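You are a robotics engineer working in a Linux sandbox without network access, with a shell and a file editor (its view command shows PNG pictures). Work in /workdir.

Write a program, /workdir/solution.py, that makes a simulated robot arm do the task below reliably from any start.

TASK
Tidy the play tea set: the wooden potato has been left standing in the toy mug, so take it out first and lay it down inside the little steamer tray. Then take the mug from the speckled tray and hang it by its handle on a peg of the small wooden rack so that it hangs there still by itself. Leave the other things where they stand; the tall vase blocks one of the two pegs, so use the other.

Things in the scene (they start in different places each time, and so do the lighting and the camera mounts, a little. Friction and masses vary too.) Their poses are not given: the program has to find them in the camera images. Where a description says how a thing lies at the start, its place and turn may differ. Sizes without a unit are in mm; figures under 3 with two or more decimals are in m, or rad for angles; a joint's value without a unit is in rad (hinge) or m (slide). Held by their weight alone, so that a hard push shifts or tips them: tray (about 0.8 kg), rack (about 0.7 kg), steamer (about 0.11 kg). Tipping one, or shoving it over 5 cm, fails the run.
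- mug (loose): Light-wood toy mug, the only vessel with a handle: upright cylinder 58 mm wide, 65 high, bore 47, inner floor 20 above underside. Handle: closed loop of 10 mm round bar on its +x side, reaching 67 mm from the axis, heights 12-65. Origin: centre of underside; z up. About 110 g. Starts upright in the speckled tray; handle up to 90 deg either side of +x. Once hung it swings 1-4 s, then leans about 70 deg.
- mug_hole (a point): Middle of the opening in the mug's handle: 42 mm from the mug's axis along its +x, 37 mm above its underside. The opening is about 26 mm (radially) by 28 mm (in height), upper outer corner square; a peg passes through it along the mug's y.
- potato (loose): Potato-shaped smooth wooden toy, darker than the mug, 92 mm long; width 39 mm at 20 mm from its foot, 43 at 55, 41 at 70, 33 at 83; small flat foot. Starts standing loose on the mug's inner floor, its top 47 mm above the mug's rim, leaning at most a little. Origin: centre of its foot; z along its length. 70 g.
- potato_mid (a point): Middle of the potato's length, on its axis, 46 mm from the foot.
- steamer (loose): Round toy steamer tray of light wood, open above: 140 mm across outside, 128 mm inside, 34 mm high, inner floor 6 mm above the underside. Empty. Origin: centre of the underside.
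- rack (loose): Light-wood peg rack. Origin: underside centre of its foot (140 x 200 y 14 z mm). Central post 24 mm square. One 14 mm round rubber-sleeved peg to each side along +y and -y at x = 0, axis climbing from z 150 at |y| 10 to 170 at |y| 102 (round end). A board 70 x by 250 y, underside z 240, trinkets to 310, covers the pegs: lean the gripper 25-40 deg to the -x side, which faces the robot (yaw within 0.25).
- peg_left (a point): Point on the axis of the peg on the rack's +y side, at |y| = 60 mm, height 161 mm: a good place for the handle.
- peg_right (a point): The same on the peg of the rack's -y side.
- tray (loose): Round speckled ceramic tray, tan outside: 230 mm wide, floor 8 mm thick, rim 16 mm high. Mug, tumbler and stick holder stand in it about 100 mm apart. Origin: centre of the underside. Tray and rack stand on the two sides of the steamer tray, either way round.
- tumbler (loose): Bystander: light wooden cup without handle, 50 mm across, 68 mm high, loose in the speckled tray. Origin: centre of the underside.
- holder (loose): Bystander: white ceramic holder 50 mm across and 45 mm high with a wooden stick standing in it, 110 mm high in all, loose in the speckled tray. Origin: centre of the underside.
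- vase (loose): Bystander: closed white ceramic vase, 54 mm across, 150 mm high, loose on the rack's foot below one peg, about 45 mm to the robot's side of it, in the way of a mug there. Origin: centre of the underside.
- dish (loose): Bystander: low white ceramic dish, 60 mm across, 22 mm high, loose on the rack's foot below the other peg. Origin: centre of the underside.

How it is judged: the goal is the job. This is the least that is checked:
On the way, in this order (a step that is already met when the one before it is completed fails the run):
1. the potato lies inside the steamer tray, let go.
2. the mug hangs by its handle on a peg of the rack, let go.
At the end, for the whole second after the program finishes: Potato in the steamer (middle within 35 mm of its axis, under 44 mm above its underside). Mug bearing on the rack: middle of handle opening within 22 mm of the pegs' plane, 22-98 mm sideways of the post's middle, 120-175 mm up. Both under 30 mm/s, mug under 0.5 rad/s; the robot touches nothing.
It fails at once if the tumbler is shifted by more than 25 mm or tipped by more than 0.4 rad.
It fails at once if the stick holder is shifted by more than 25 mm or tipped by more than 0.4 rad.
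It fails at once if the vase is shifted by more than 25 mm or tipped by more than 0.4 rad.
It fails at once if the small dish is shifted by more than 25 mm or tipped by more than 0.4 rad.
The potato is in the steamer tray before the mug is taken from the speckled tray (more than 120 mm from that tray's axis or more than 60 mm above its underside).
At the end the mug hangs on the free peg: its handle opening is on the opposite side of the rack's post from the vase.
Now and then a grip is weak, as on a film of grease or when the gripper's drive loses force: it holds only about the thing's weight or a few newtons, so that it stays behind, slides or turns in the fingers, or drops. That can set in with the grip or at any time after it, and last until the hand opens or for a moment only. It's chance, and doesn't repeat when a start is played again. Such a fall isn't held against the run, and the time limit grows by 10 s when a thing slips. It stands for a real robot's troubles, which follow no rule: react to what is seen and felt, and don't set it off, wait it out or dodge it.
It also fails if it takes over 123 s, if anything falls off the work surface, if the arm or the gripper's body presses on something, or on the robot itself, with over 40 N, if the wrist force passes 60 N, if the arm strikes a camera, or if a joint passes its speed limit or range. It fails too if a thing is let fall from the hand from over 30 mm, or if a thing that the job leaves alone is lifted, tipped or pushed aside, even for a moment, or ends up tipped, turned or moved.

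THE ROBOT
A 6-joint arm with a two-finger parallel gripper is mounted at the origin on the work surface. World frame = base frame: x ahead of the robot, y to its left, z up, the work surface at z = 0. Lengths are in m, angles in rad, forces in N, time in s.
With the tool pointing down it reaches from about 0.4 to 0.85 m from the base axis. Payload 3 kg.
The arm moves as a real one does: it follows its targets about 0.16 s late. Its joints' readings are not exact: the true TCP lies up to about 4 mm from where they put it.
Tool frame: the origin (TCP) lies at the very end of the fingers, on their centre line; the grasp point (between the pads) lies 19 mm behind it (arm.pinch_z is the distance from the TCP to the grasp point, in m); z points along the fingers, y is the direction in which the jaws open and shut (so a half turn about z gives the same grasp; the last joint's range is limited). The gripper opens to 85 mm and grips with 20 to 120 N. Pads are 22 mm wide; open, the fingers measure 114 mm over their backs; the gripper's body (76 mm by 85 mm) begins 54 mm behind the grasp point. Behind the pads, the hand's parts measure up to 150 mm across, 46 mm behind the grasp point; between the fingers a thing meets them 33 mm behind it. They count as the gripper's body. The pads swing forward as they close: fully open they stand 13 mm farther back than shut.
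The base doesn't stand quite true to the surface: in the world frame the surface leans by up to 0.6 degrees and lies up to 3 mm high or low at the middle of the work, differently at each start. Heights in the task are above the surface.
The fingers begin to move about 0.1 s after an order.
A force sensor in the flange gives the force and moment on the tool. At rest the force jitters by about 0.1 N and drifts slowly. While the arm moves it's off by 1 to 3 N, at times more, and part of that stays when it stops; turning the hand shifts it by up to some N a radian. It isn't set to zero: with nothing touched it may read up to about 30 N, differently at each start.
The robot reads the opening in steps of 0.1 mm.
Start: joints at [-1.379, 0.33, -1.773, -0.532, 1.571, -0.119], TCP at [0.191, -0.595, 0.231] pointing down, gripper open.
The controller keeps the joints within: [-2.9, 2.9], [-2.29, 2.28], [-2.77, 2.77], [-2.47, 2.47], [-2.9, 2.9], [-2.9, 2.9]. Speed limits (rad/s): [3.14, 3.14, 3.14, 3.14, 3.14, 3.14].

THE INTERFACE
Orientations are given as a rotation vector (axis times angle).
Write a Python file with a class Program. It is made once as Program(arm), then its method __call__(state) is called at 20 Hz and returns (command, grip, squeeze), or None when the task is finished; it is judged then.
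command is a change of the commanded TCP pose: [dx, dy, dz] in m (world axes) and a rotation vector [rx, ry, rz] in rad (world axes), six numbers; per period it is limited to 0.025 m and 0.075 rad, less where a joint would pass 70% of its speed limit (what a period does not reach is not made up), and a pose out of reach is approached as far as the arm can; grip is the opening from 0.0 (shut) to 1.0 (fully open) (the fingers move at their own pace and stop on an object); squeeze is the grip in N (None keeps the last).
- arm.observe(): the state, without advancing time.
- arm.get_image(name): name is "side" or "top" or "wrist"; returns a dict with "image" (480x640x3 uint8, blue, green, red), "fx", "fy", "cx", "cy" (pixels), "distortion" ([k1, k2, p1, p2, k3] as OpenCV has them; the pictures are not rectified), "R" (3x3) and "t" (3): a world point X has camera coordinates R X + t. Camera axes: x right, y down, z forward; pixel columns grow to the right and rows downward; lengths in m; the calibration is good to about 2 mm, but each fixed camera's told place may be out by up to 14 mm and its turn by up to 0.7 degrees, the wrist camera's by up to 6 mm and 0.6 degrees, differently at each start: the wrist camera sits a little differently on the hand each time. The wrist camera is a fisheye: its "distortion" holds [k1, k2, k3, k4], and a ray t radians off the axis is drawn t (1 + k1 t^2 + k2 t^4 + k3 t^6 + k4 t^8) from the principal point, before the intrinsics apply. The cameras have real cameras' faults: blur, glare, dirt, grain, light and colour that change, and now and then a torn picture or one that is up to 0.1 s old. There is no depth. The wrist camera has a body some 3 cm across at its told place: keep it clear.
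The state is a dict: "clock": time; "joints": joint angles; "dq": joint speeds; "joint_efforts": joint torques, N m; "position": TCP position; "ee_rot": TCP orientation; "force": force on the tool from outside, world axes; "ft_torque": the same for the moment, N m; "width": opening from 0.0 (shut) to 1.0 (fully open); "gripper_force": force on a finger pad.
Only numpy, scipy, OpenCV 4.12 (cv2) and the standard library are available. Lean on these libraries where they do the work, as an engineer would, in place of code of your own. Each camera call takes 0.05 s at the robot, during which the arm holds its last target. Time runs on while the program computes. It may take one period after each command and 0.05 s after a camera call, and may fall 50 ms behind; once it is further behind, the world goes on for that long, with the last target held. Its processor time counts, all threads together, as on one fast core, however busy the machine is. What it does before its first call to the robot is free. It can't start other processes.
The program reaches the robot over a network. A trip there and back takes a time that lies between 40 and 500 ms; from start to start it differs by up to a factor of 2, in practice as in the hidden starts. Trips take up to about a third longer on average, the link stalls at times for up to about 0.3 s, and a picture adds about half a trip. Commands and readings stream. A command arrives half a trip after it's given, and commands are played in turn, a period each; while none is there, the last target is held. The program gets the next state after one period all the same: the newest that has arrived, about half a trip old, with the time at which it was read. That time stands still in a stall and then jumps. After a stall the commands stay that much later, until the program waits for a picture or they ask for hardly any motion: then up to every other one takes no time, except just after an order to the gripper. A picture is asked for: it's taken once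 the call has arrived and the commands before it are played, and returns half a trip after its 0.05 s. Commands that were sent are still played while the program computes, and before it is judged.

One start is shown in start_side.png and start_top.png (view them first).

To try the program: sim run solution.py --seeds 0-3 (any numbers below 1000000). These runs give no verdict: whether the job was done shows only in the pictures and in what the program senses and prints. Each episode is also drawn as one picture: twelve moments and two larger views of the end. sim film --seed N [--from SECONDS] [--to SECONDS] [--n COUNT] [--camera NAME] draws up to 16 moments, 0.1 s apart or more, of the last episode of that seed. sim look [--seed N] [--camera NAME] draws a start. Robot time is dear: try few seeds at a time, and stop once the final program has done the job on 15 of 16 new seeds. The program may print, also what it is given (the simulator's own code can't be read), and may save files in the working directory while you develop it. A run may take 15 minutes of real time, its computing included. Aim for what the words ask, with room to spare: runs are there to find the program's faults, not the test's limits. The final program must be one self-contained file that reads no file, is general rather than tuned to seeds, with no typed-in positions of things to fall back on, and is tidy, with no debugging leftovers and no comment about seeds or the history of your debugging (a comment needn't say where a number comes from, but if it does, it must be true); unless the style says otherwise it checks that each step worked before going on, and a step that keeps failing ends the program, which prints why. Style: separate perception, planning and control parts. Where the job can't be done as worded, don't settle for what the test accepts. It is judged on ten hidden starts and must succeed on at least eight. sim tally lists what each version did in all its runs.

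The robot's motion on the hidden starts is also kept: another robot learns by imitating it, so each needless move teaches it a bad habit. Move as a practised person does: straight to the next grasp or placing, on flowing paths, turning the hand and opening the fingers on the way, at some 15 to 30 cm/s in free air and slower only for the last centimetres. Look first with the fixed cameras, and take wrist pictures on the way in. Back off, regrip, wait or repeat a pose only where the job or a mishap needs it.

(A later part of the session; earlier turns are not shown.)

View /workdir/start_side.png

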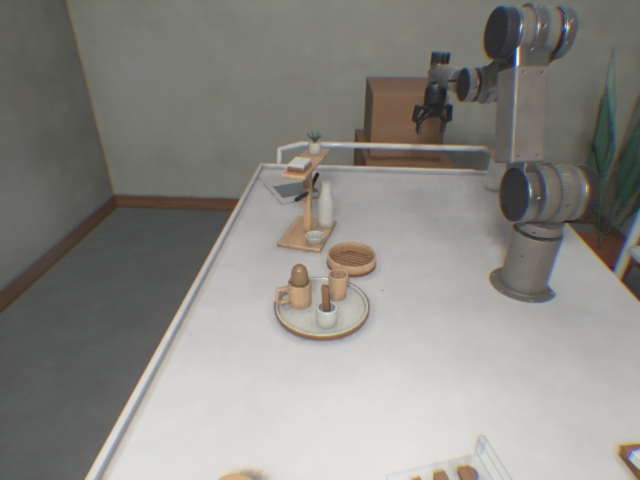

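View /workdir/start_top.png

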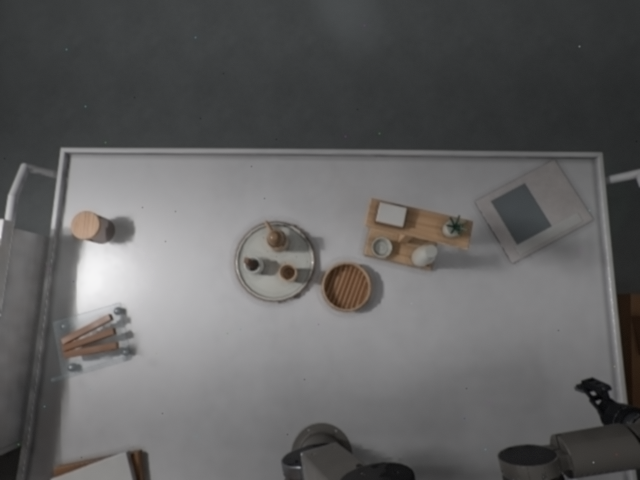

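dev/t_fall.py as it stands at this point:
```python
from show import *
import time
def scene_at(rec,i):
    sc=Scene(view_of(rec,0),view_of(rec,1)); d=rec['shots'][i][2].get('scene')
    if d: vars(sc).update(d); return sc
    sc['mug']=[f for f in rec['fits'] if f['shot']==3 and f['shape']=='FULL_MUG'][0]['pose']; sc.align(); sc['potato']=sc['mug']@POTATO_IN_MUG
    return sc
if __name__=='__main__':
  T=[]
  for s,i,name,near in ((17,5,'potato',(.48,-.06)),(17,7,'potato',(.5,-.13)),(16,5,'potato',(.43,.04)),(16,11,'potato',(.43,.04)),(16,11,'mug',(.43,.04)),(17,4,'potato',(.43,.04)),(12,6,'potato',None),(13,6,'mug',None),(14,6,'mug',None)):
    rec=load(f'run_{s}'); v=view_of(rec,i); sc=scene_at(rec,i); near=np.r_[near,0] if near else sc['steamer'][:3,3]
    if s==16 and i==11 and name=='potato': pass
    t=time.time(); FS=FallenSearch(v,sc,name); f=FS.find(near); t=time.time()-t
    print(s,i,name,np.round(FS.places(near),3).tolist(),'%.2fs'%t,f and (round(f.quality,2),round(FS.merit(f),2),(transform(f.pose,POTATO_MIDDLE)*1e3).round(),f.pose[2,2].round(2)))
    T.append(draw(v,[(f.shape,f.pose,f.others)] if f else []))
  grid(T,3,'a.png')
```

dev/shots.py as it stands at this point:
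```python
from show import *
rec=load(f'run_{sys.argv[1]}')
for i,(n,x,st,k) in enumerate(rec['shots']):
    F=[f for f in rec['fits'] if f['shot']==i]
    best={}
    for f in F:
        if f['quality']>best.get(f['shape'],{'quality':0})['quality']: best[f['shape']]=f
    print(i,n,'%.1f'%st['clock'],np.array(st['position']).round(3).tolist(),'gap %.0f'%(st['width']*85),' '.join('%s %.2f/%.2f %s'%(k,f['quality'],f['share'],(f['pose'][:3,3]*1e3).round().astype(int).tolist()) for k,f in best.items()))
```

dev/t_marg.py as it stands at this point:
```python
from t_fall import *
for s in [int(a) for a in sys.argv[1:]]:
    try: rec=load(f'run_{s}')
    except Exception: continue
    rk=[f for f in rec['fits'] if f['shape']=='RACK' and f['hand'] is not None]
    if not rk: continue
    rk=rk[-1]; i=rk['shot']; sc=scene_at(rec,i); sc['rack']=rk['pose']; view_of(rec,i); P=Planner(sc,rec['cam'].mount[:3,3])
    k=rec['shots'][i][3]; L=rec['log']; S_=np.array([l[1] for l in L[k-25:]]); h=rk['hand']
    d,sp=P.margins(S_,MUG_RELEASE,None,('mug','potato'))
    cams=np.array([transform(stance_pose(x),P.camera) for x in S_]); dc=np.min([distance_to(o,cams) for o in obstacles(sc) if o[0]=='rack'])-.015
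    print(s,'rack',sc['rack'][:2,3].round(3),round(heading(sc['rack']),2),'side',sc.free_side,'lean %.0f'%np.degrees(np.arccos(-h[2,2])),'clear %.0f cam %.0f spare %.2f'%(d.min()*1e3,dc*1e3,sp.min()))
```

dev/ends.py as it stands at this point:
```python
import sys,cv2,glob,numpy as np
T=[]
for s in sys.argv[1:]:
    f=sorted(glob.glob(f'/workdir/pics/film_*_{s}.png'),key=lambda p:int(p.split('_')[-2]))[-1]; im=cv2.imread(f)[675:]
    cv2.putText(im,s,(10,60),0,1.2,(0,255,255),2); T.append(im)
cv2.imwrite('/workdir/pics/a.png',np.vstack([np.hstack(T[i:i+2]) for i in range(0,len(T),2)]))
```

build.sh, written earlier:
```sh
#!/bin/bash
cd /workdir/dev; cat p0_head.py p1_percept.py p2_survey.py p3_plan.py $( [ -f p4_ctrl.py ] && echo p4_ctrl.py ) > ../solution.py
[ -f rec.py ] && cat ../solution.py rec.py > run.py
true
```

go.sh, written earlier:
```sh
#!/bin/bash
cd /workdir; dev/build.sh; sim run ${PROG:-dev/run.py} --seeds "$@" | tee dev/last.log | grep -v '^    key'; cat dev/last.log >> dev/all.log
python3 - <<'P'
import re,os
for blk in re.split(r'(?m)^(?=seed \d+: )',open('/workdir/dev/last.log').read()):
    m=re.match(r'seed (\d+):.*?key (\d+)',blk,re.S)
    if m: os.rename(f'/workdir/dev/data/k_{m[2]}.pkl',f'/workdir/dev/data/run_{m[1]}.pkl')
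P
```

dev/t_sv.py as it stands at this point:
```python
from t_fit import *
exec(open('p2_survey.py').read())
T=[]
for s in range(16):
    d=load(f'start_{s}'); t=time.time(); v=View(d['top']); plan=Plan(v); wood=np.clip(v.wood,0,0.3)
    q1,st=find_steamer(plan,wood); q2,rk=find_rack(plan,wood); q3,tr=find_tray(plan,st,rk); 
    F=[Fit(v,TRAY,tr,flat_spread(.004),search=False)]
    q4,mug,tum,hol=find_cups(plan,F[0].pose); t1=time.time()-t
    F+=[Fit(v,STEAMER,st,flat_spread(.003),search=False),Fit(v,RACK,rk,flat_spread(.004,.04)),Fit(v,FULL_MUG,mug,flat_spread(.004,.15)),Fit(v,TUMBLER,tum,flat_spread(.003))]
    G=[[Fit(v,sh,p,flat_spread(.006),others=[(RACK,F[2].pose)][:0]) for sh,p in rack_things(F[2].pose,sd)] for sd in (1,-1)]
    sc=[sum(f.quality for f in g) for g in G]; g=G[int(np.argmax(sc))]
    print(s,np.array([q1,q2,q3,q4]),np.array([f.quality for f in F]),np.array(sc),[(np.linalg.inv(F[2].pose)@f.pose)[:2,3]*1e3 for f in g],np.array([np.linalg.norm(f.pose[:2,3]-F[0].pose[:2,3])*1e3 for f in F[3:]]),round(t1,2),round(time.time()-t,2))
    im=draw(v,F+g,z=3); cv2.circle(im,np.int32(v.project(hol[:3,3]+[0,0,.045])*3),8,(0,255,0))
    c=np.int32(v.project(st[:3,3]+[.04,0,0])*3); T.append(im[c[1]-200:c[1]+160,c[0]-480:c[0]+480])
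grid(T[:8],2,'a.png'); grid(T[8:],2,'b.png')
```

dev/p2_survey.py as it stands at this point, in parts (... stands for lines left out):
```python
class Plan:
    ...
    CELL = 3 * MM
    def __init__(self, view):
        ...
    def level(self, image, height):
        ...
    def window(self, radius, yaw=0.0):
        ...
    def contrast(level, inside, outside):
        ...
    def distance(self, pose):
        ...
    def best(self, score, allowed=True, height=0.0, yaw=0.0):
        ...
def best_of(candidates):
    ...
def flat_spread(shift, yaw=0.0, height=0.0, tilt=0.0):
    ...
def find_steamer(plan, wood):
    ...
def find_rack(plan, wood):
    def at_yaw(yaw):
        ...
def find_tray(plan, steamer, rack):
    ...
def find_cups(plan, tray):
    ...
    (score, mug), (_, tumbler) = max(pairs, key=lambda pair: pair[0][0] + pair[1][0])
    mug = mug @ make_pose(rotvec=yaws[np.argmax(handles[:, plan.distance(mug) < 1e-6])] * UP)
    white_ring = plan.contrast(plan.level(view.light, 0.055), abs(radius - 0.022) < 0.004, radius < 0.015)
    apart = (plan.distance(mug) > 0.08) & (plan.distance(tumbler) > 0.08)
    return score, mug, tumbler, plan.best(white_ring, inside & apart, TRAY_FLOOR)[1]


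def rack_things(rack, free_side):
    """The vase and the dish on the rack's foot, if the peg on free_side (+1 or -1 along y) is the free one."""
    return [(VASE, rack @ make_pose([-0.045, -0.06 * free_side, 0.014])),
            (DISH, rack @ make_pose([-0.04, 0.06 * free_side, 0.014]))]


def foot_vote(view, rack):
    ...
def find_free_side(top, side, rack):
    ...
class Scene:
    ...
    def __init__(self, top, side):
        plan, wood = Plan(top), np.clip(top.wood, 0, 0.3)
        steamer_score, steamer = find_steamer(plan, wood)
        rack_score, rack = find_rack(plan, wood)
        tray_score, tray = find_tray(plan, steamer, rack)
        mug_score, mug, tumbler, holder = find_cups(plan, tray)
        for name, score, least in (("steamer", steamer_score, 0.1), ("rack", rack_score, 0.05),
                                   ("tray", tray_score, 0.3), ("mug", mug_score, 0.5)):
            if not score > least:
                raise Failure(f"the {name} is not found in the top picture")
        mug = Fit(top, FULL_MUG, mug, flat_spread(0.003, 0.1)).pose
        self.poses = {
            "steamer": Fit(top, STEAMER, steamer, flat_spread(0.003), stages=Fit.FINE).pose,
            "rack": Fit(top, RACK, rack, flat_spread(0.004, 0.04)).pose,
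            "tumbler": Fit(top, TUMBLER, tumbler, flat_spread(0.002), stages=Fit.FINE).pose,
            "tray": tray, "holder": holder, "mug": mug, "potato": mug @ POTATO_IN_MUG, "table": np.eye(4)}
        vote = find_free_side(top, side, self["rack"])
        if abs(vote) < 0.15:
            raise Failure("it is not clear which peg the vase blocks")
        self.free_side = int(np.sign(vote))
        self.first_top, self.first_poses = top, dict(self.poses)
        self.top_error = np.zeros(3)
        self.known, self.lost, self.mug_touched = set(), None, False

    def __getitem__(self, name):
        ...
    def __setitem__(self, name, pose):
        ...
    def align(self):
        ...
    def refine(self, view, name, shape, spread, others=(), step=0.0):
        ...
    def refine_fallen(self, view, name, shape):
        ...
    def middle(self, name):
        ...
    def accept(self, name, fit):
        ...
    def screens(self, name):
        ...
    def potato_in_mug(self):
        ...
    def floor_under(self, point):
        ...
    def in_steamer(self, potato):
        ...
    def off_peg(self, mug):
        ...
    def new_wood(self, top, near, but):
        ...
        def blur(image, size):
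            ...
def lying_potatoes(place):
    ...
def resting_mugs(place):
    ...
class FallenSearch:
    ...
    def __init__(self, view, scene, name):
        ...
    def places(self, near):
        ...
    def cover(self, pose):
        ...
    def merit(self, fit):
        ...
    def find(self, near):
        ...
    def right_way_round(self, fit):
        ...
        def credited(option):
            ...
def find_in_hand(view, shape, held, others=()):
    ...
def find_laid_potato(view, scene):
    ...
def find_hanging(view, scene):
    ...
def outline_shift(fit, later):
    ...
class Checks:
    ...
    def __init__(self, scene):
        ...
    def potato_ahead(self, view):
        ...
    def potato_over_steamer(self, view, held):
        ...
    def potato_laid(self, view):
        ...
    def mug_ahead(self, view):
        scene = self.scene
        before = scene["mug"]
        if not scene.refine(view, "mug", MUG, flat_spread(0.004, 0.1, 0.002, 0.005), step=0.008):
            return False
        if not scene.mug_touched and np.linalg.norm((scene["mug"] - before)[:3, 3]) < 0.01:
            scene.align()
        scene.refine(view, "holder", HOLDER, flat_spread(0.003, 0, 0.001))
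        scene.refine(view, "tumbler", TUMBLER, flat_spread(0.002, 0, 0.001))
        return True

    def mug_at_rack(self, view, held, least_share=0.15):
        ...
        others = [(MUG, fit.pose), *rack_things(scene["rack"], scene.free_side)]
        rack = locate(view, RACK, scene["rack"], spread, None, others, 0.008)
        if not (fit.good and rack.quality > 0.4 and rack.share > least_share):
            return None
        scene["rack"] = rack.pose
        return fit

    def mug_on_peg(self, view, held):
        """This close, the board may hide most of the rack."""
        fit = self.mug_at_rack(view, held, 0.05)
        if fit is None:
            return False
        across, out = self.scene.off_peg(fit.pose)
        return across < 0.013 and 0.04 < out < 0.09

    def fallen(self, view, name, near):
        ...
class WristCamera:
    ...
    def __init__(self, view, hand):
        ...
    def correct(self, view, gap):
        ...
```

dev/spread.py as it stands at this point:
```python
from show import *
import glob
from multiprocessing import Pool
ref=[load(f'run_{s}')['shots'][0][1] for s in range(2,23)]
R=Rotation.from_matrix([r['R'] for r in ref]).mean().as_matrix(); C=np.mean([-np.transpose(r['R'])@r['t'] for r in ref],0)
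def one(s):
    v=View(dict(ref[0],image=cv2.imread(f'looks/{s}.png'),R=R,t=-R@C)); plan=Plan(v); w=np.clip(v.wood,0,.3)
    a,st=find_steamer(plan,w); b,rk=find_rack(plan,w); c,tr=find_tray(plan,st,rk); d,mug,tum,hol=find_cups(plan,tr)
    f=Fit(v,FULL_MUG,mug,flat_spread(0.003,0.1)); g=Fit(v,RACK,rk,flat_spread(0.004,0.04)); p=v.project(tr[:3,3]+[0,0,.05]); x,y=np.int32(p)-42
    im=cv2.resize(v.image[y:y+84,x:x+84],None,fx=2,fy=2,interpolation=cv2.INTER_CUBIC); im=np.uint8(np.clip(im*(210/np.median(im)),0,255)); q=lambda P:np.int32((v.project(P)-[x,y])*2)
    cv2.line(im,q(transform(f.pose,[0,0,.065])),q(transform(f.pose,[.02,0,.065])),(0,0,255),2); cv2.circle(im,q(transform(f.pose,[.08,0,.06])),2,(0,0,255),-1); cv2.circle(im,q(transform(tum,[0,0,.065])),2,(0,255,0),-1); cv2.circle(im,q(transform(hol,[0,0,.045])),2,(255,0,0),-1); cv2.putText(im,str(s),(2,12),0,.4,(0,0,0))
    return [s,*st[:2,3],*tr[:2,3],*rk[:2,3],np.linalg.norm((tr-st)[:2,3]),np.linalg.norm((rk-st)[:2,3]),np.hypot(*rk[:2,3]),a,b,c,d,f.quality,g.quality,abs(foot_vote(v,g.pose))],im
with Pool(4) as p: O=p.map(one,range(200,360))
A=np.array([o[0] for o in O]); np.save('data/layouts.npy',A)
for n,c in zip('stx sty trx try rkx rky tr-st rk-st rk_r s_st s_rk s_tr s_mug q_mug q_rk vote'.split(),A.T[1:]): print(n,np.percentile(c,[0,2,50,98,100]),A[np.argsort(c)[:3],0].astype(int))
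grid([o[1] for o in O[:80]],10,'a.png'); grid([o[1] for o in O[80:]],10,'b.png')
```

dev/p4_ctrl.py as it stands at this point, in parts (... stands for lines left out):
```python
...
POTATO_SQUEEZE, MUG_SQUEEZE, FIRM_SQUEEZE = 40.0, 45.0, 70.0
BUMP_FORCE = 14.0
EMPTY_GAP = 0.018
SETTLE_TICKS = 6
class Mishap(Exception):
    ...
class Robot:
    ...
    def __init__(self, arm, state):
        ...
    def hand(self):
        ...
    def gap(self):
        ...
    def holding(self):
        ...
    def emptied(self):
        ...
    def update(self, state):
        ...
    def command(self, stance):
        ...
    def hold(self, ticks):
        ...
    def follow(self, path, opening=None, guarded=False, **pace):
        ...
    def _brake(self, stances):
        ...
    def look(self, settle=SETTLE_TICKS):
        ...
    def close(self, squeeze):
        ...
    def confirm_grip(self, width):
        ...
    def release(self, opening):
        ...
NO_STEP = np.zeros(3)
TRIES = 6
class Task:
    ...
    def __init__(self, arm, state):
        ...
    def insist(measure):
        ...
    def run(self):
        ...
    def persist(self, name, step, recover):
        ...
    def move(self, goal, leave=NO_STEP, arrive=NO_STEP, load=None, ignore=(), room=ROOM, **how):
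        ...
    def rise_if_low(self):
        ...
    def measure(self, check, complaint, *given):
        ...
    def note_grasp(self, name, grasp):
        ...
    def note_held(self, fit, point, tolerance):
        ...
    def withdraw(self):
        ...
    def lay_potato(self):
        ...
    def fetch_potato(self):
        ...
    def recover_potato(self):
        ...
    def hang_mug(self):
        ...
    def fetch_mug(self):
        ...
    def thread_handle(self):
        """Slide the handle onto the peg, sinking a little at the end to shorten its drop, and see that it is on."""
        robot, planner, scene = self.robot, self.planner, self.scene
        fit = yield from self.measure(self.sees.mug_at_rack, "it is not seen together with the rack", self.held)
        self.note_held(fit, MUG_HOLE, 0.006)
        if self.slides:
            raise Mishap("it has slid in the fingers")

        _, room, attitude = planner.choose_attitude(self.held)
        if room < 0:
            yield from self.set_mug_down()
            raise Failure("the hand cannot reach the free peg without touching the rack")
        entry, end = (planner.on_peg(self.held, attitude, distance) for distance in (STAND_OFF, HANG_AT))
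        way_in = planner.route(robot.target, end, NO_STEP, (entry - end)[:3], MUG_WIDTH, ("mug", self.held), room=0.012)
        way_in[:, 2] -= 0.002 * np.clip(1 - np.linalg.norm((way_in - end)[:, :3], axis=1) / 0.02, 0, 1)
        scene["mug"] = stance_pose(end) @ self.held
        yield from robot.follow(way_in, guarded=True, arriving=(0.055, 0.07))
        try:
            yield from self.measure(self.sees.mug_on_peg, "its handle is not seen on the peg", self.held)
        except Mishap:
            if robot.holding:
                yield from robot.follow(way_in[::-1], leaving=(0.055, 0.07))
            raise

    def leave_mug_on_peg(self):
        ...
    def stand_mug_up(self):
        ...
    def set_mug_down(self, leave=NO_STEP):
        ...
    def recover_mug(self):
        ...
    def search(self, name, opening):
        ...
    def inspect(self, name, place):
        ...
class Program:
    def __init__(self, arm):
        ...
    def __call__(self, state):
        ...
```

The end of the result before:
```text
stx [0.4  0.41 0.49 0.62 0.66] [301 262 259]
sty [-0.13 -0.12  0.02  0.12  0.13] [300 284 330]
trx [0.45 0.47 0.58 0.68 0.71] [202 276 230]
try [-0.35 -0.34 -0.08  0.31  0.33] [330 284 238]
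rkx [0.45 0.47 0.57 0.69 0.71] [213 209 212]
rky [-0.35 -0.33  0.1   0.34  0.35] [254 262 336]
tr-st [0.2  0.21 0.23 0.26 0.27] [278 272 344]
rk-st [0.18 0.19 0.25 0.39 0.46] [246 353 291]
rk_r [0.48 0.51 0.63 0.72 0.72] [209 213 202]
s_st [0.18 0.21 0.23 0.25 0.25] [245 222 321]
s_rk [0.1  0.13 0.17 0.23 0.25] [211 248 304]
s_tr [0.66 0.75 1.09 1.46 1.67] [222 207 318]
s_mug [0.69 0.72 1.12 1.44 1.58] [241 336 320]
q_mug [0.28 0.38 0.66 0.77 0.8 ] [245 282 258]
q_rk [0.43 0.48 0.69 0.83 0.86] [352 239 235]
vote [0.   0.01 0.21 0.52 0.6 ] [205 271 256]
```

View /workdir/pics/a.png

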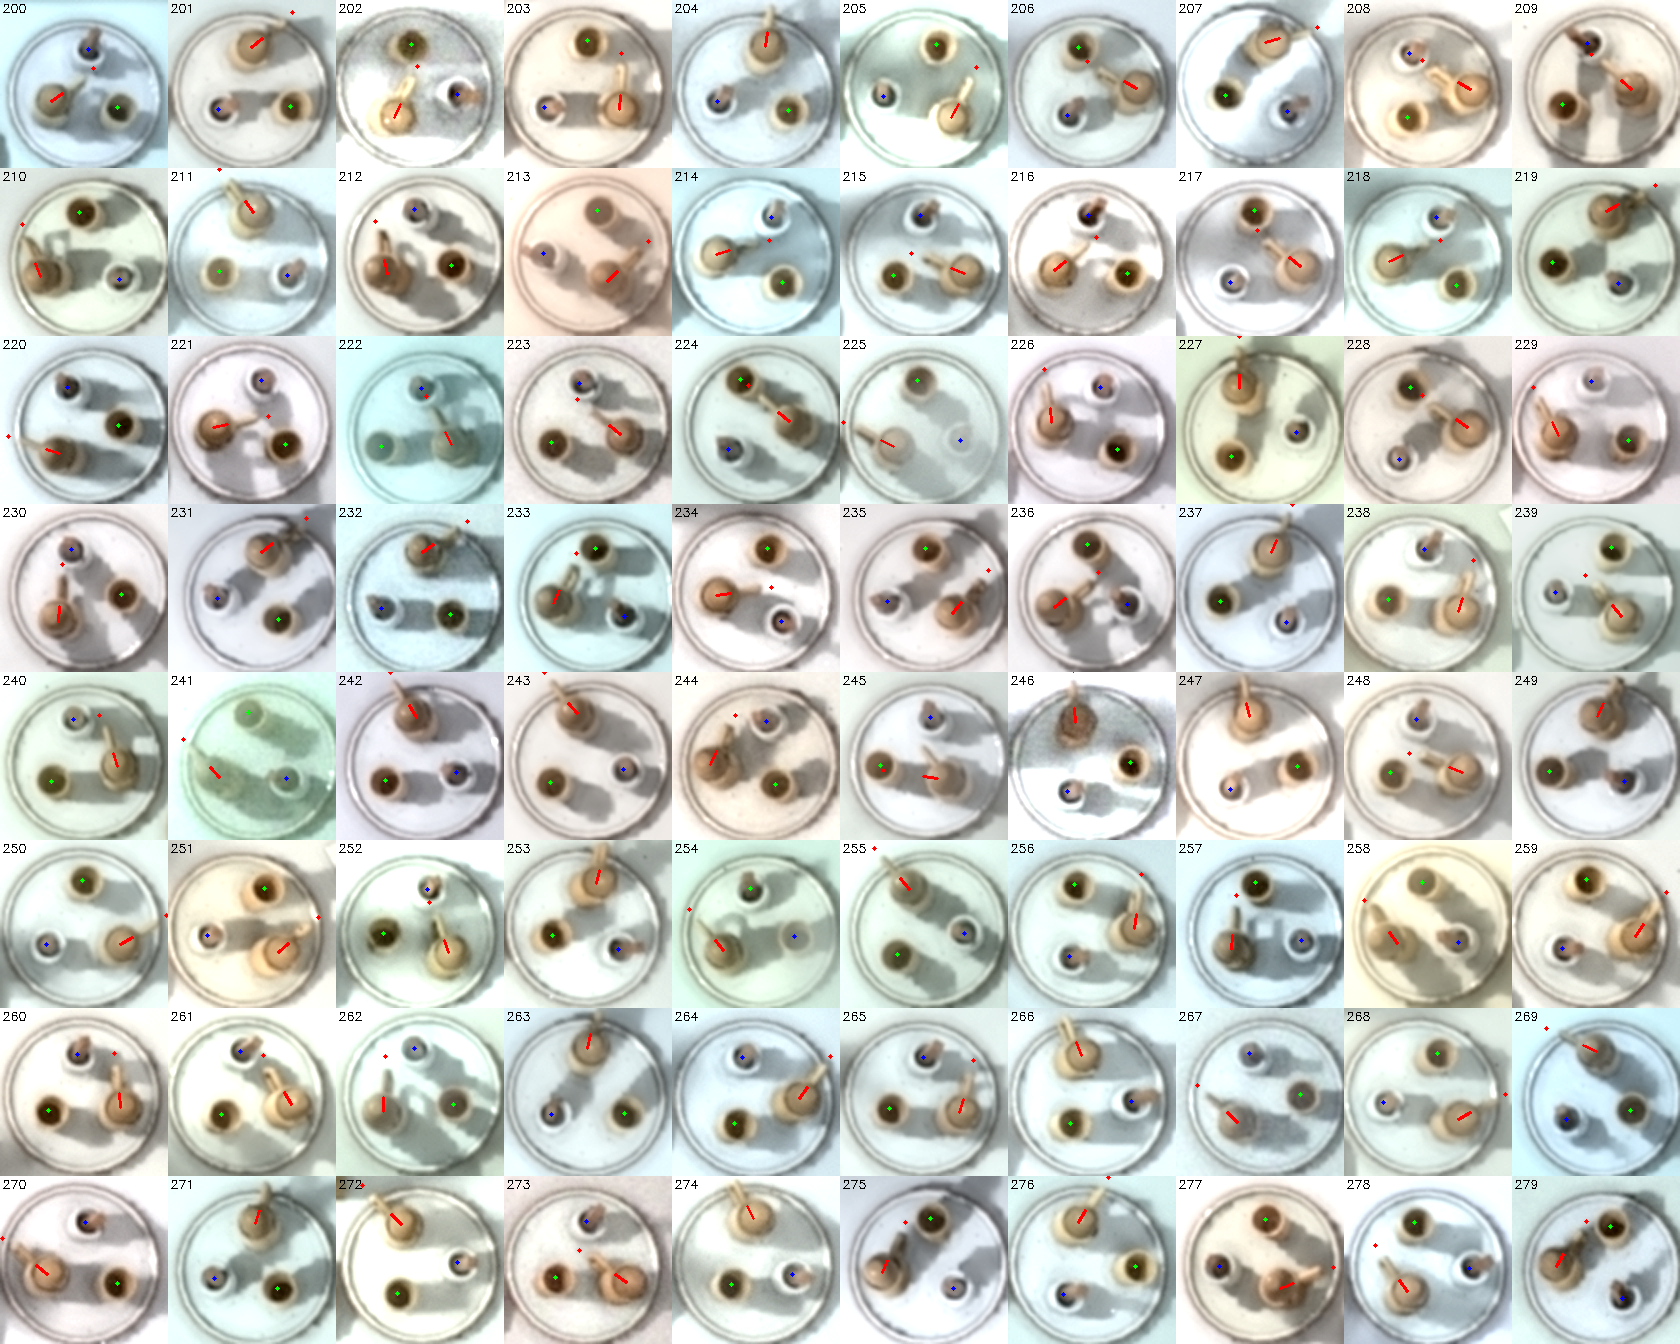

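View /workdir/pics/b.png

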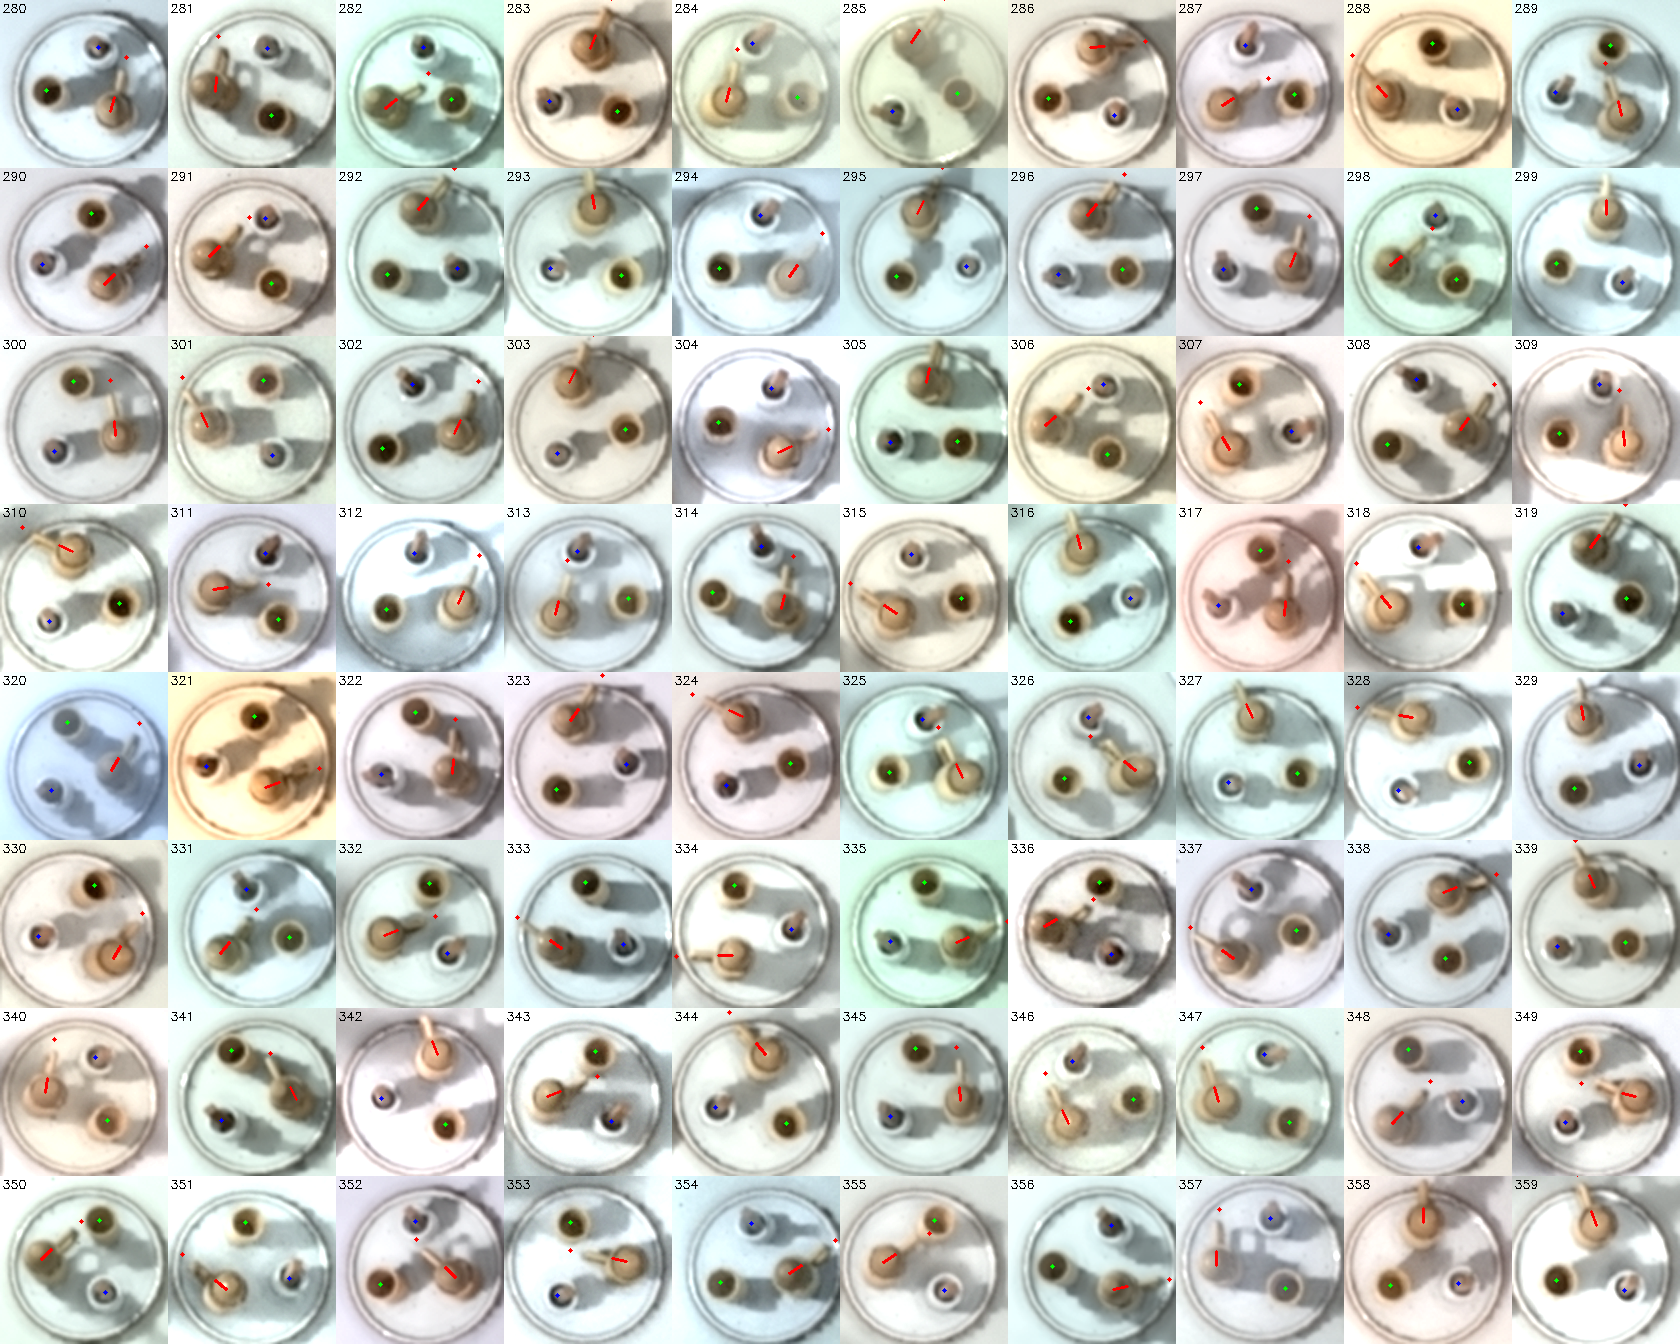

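```bash
cd /workdir/dev; export OMP_NUM_THREADS=1 OPENBLAS_NUM_THREADS=1; python3 - <<'P'
def sub(path, old, new):
    s=open(path).read(); assert s.count(old)==1,(path,old,s.count(old)); open(path,'w').write(s.replace(old,new))
v='p2_survey.py'
sub(v,'''def rack_things(''','''def with_handle_found(fit, enough):
    """The fit of a standing mug or, if too little of its outline is matched, a better one with the handle elsewhere."""
    if fit.quality > enough:
        return fit
    guesses = [fit.pose @ make_pose(rotvec=yaw * UP) for yaw in np.linspace(-3, 3, 25)]
    other = best_fit(fit.view, fit.shape, guesses, flat_spread(0.002, 0.1))
    return other if other.quality > fit.quality + 0.08 else fit


def rack_things(''')
sub(v,'mug = Fit(top, FULL_MUG, mug, flat_spread(0.003, 0.1)).pose','mug = with_handle_found(Fit(top, FULL_MUG, mug, flat_spread(0.003, 0.1)), 0.45).pose')
sub(v,'''        if not scene.refine(view, "mug", MUG, flat_spread(0.004, 0.1, 0.002, 0.005), step=0.008):
''','''        fit = locate(view, MUG, before, flat_spread(0.004, 0.1, 0.002, 0.005), step=0.008)
        if not scene.accept("mug", with_handle_found(fit, 0.75)):
''')
sub('spread.py','f=Fit(v,FULL_MUG,mug,flat_spread(0.003,0.1));','f0=Fit(v,FULL_MUG,mug,flat_spread(0.003,0.1)); f=with_handle_found(f0,.45); f0.quality<.45 and print(s,round(f0.quality,2),round(f.quality,2),round(heading(f0.pose),2),round(heading(f.pose),2));')
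P
./build.sh; python3 spread.py | head -14; cat > t_vase.py <<'P'
from t_fall import *
for s in (2,3,4,5,6,8,9,10,11,12,13,14,15,19,21,22,101,104,111):
    rec=load(f'run_{s}'); rk=[f for f in rec['fits'] if f['shape']=='RACK' and f['hand'] is not None][0]; v=view_of(rec,rk['shot']); sc=scene_at(rec,rk['shot'])
    m=[f for f in rec['fits'] if f['shape']=='MUG' and f['shot']==rk['shot']][0]['pose']; ot=[(MUG,m),(RACK,rk['pose'])]
    q=[Fit(v,*rack_things(rk['pose'],k*sc.free_side)[j],flat_spread(.004),others=ot) for j in (0,1) for k in (1,-1)]
    f=[f for f in rec['fits'] if f['shape']=='MUG' and f['hand'] is not None and abs(f['hand'][2,2])>.99][0]; v2=view_of(rec,f['shot']); out=[]
    for d in (.6,-1.1,2.):
        g=locate(v2,MUG,f['guess']@make_pose(rotvec=d*UP),f['spread'],step=.008); h=with_handle_found(g,.75); out.append('%.2f>%.2f(%.2f)'%(g.quality,h.quality,wrap(heading(h.pose)-heading(f['pose']))))
    print(s,'vase right/wrong, dish right/wrong',*['%.2f/%.2f'%(x.quality,x.share) for x in q],'| handle',*out)
P
python3 t_vase.py
```

```text
245 0.28 0.45 1.43 0.99
281 0.39 0.39 0.02 0.02
282 0.37 0.37 -0.85 -0.85
285 0.44 0.44 -0.58 -0.58
258 0.37 0.37 0.7 0.7
333 0.38 0.38 0.96 0.96
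stx [0.4  0.41 0.49 0.62 0.66] [301 262 259]
sty [-0.13 -0.12  0.02  0.12  0.13] [300 284 330]
trx [0.45 0.47 0.58 0.68 0.71] [202 276 230]
try [-0.35 -0.34 -0.08  0.31  0.33] [330 284 238]
rkx [0.45 0.47 0.57 0.69 0.71] [213 209 212]
rky [-0.35 -0.33  0.1   0.34  0.35] [254 262 336]
tr-st [0.2  0.21 0.23 0.26 0.27] [278 272 344]
rk-st [0.18 0.19 0.25 0.39 0.46] [246 353 291]
2 vase right/wrong, dish right/wrong 0.88/0.57 0.11/0.86 0.56/0.53 0.21/1.00 | handle 0.62>0.88(-0.00) 0.56>0.88(0.00) 0.66>0.88(0.00)
3 vase right/wrong, dish right/wrong 0.64/0.41 0.12/0.71 0.58/0.33 0.12/0.72 | handle 0.65>0.88(0.00) 0.62>0.88(0.00) 0.65>0.87(0.00)
4 vase right/wrong, dish right/wrong 0.69/0.40 0.29/0.90 0.65/0.79 0.17/1.00 | handle 0.61>0.80(0.00) 0.56>0.81(0.00) 0.61>0.80(0.00)
5 vase right/wrong, dish right/wrong 0.60/0.55 0.26/1.00 0.56/1.00 0.23/1.00 | handle 0.64>0.85(-0.00) 0.66>0.85(-0.00) 0.70>0.86(-0.00)
6 vase right/wrong, dish right/wrong 0.58/0.23 0.23/0.61 0.64/0.27 0.17/0.72 | handle 0.62>0.83(-0.00) 0.57>0.83(-0.00) 0.66>0.83(-0.00)
8 vase right/wrong, dish right/wrong 0.51/0.27 0.27/0.55 0.62/0.33 0.14/0.83 | handle 0.58>0.84(0.00) 0.56>0.83(-0.00) 0.60>0.83(-0.00)
9 vase right/wrong, dish right/wrong 0.35/0.47 0.08/0.72 0.62/0.24 0.15/0.87 | handle 0.62>0.86(-0.00) 0.61>0.86(-0.00) 0.64>0.87(0.00)
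10 vase right/wrong, dish right/wrong 0.67/0.33 0.23/0.94 0.64/0.83 0.24/0.83 | handle 0.62>0.85(0.00) 0.58>0.86(-0.00) 0.66>0.86(0.00)
11 vase right/wrong, dish right/wrong 0.71/0.62 0.11/0.69 0.57/0.51 0.24/1.00 | handle 0.62>0.84(-0.00) 0.59>0.85(-0.00) 0.65>0.84(-0.00)
12 vase right/wrong, dish right/wrong 0.72/0.39 0.14/0.72 0.57/0.40 0.21/1.00 | handle 0.68>0.86(0.00) 0.62>0.86(0.00) 0.66>0.86(0.00)
13 vase right/wrong, dish right/wrong 0.71/0.41 0.18/0.62 0.60/0.31 0.18/1.00 | handle 0.61>0.84(-0.00) 0.61>0.84(-0.00) 0.62>0.85(-0.00)
14 vase right/wrong, dish right/wrong 0.59/0.23 0.20/0.52 0.54/0.23 0.19/0.65 | handle 0.64>0.88(-0.00) 0.57>0.88(-0.00) 0.66>0.87(0.00)
15 vase right/wrong, dish right/wrong 0.66/0.48 0.17/0.58 0.54/0.25 0.18/0.93 | handle 0.57>0.77(-0.00) 0.55>0.75(-0.00) 0.59>0.77(-0.00)
19 vase right/wrong, dish right/wrong 0.56/0.47 0.16/0.62 0.59/0.24 0.15/0.82 | handle 0.57>0.79(0.00) 0.56>0.79(0.00) 0.63>0.79(0.00)
21 vase right/wrong, dish right/wrong 0.58/0.40 0.15/0.60 0.61/0.24 0.20/0.94 | handle 0.66>0.86(0.00) 0.65>0.85(-0.00) 0.68>0.86(-0.00)
22 vase right/wrong, dish right/wrong 0.56/0.49 0.17/0.74 0.59/0.50 0.20/1.00 | handle 0.59>0.87(-0.00) 0.64>0.87(-0.00) 0.66>0.87(-0.00)
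101 vase right/wrong, dish right/wrong 0.67/0.20 0.19/0.53 0.99/0.08 0.14/0.57 | handle 0.59>0.87(-0.00) 0.60>0.87(-0.00) 0.63>0.87(-0.00)
104 vase right/wrong, dish right/wrong 0.53/0.62 0.10/0.72 0.59/0.55 0.17/1.00 | handle 0.54>0.82(0.00) 0.53>0.82(-0.00) 0.59>0.82(-0.00)
111 vase right/wrong, dish right/wrong 0.99/0.07 0.37/0.41 0.54/0.44 0.00/0.00 | handle 0.55>0.82(-0.00) 0.56>0.82(-0.00) 0.61>0.82(-0.00)
```

```bash
cd /workdir/dev; export OMP_NUM_THREADS=1 OPENBLAS_NUM_THREADS=1; python3 - <<'P'
def sub(path, old, new):
    s=open(path).read(); assert s.count(old)==1,(path,old,s.count(old)); open(path,'w').write(s.replace(old,new))
sub('p2_survey.py','''    def mug_on_peg(self''','''    def vase_below_peg(self, mug):
        """Whether the view in which the mug was fitted shows the vase below the peg that was taken to be free."""
        rack = self.scene["rack"]
        vase, _ = rack_things(rack, -self.scene.free_side)
        fit = Fit(mug.view, *vase, flat_spread(0.004), others=[(MUG, mug.pose), (RACK, rack)])
        return fit.quality > 0.5 and fit.share > 0.3

    def mug_on_peg(self''')
sub('p4_ctrl.py','''            raise Mishap("it has slid in the fingers")
''','''            raise Mishap("it has slid in the fingers")
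        if self.sees.vase_below_peg(fit):
            scene.free_side *= -1
            raise Mishap("the vase blocks this peg")
''')
P
./build.sh; awk 'length>120{print FILENAME":"FNR": "$0}' p?_*.py; ./go.sh 209,202,233; for s in 209 202 233; do python3 shots.py $s | tail -n +7 | head -6; done; python3 t_marg.py 209 202 233; python3 ends.py 209 202 233 111; cd ..; sim tally | tail -2
```

View /workdir/pics/a.png

```text
p3_plan.py:380:         for step, skews, handicap, enough in ((1.5, [(0, 0)], 0, 0.014), (3, ASKEW, 0, 0.009), (5, FROM_BEHIND, 0.008, 0)):
seed 209: ran (36.49 s, 2.98 s of it while the program computed)
  peaks (forces smoothed over 0.04 s; joint_speed as a share of its limit): {'wrist_N': 6.07, 'joint_speed': 0.53}
  printed:
    [33.5] Done: the potato lies in the steamer and the mug hangs on the free peg.
seed 202: ran (29.68 s, 2.96 s of it while the program computed)
  peaks (forces smoothed over 0.04 s; joint_speed as a share of its limit): {'wrist_N': 5.65, 'joint_speed': 0.55}
  printed:
    [27.8] Done: the potato lies in the steamer and the mug hangs on the free peg.
seed 233: ran (33.64 s, 2.54 s of it while the program computed)
  peaks (forces smoothed over 0.04 s; joint_speed as a share of its limit): {'wrist_N': 9.69, 'joint_speed': 0.54}
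  printed:
    [30.7] Done: the potato lies in the steamer and the mug hangs on the free peg.
seed 202 drawn, picture: /workdir/pics/film_76_202.png
seed 209 drawn, picture: /workdir/pics/film_76_209.png
seed 233 drawn, picture: /workdir/pics/film_76_233.png
3 run
6 wrist 16.6 [0.58, 0.263, 0.122] gap 76 MUG 0.79/0.74 [579, 268, 6] HOLDER 0.26/0.81 [653, 345, 6] TUMBLER 0.82/1.00 [556, 366, 5]
7 wrist 23.3 [0.558, 0.02, 0.149] gap 55 MUG 0.64/0.67 [534, 33, 125] RACK 0.82/0.39 [462, -121, 1] VASE 0.20/0.74 [433, -47, 15]
8 wrist 25.6 [0.512, -0.059, 0.132] gap 55 MUG 0.78/0.64 [491, -49, 110] RACK 0.86/0.44 [461, -121, 1]
9 wrist 27.6 [0.545, -0.075, 0.172] gap 74 MUG 0.66/0.73 [473, -58, 97]
10 wrist 28.5 [0.545, -0.075, 0.172] gap 74 MUG 0.70/0.71 [469, -59, 96]
11 wrist 29.4 [0.545, -0.075, 0.172] gap 74 MUG 0.57/0.70 [450, -64, 102]
6 wrist 13.3 [0.413, -0.287, 0.12] gap 76 MUG 0.75/0.78 [415, -291, 4] HOLDER 0.48/0.85 [447, -387, 4] TUMBLER 0.79/1.00 [514, -314, 3]
7 wrist 19.2 [0.545, -0.066, 0.147] gap 55 MUG 0.65/0.63 [520, -70, 122] RACK 0.85/0.44 [501, 98, -2] VASE 0.30/0.55 [467, 32, 12]
8 wrist 21.4 [0.54, 0.022, 0.129] gap 55 MUG 0.77/0.65 [516, 19, 104] RACK 0.86/0.52 [502, 98, -1]
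9 wrist 23.1 [0.576, 0.029, 0.17] gap 74 MUG 0.68/0.72 [499, 25, 93]
10 wrist 23.8 [0.576, 0.029, 0.17] gap 74 MUG 0.74/0.71 [480, 42, 98]
11 wrist 24.4 [0.576, 0.029, 0.17] gap 74 MUG 0.56/0.70 [486, 36, 96]
6 wrist 16.9 [0.602, 0.313, 0.123] gap 76 MUG 0.82/0.78 [607, 311, 9] HOLDER 0.43/0.87 [592, 212, 9] TUMBLER 0.82/0.98 [687, 253, 8]
7 wrist 23.4 [0.57, -0.302, 0.147] gap 57 MUG 0.80/0.68 [545, -298, 123] RACK 0.78/0.46 [484, -159, -1] VASE 0.13/0.69 [438, -215, 13]
8 wrist 25.8 [0.512, -0.24, 0.129] gap 57 MUG 0.73/0.59 [487, -239, 105] RACK 0.88/0.39 [485, -159, 0]
9 wrist 27.6 [0.548, -0.243, 0.171] gap 74 MUG 0.40/0.67 [464, -216, 100]
10 wrist 28.5 [0.548, -0.243, 0.171] gap 74 MUG 0.57/0.70 [467, -210, 96]
11 wrist 29.2 [0.548, -0.243, 0.171] gap 74 MUG 0.65/0.70 [465, -211, 97]
209 rack [ 0.46 -0.12] -0.24 side 1 lean 41 clear 19 cam 25 spare 0.09
202 rack [0.5 0.1] 0.1 side -1 lean 41 clear 12 cam 34 spare 0.03
233 rack [ 0.48 -0.16] -0.02 side -1 lean 41 clear 16 cam 26 spare 0.21
version 25, dev/run.py: 3 runs, on seeds 202,209,233; peak wrist force 10 N, highest fall 5 mm, largest shift of a thing to be left alone 0 mm
The program as it stands hasn't run.
```

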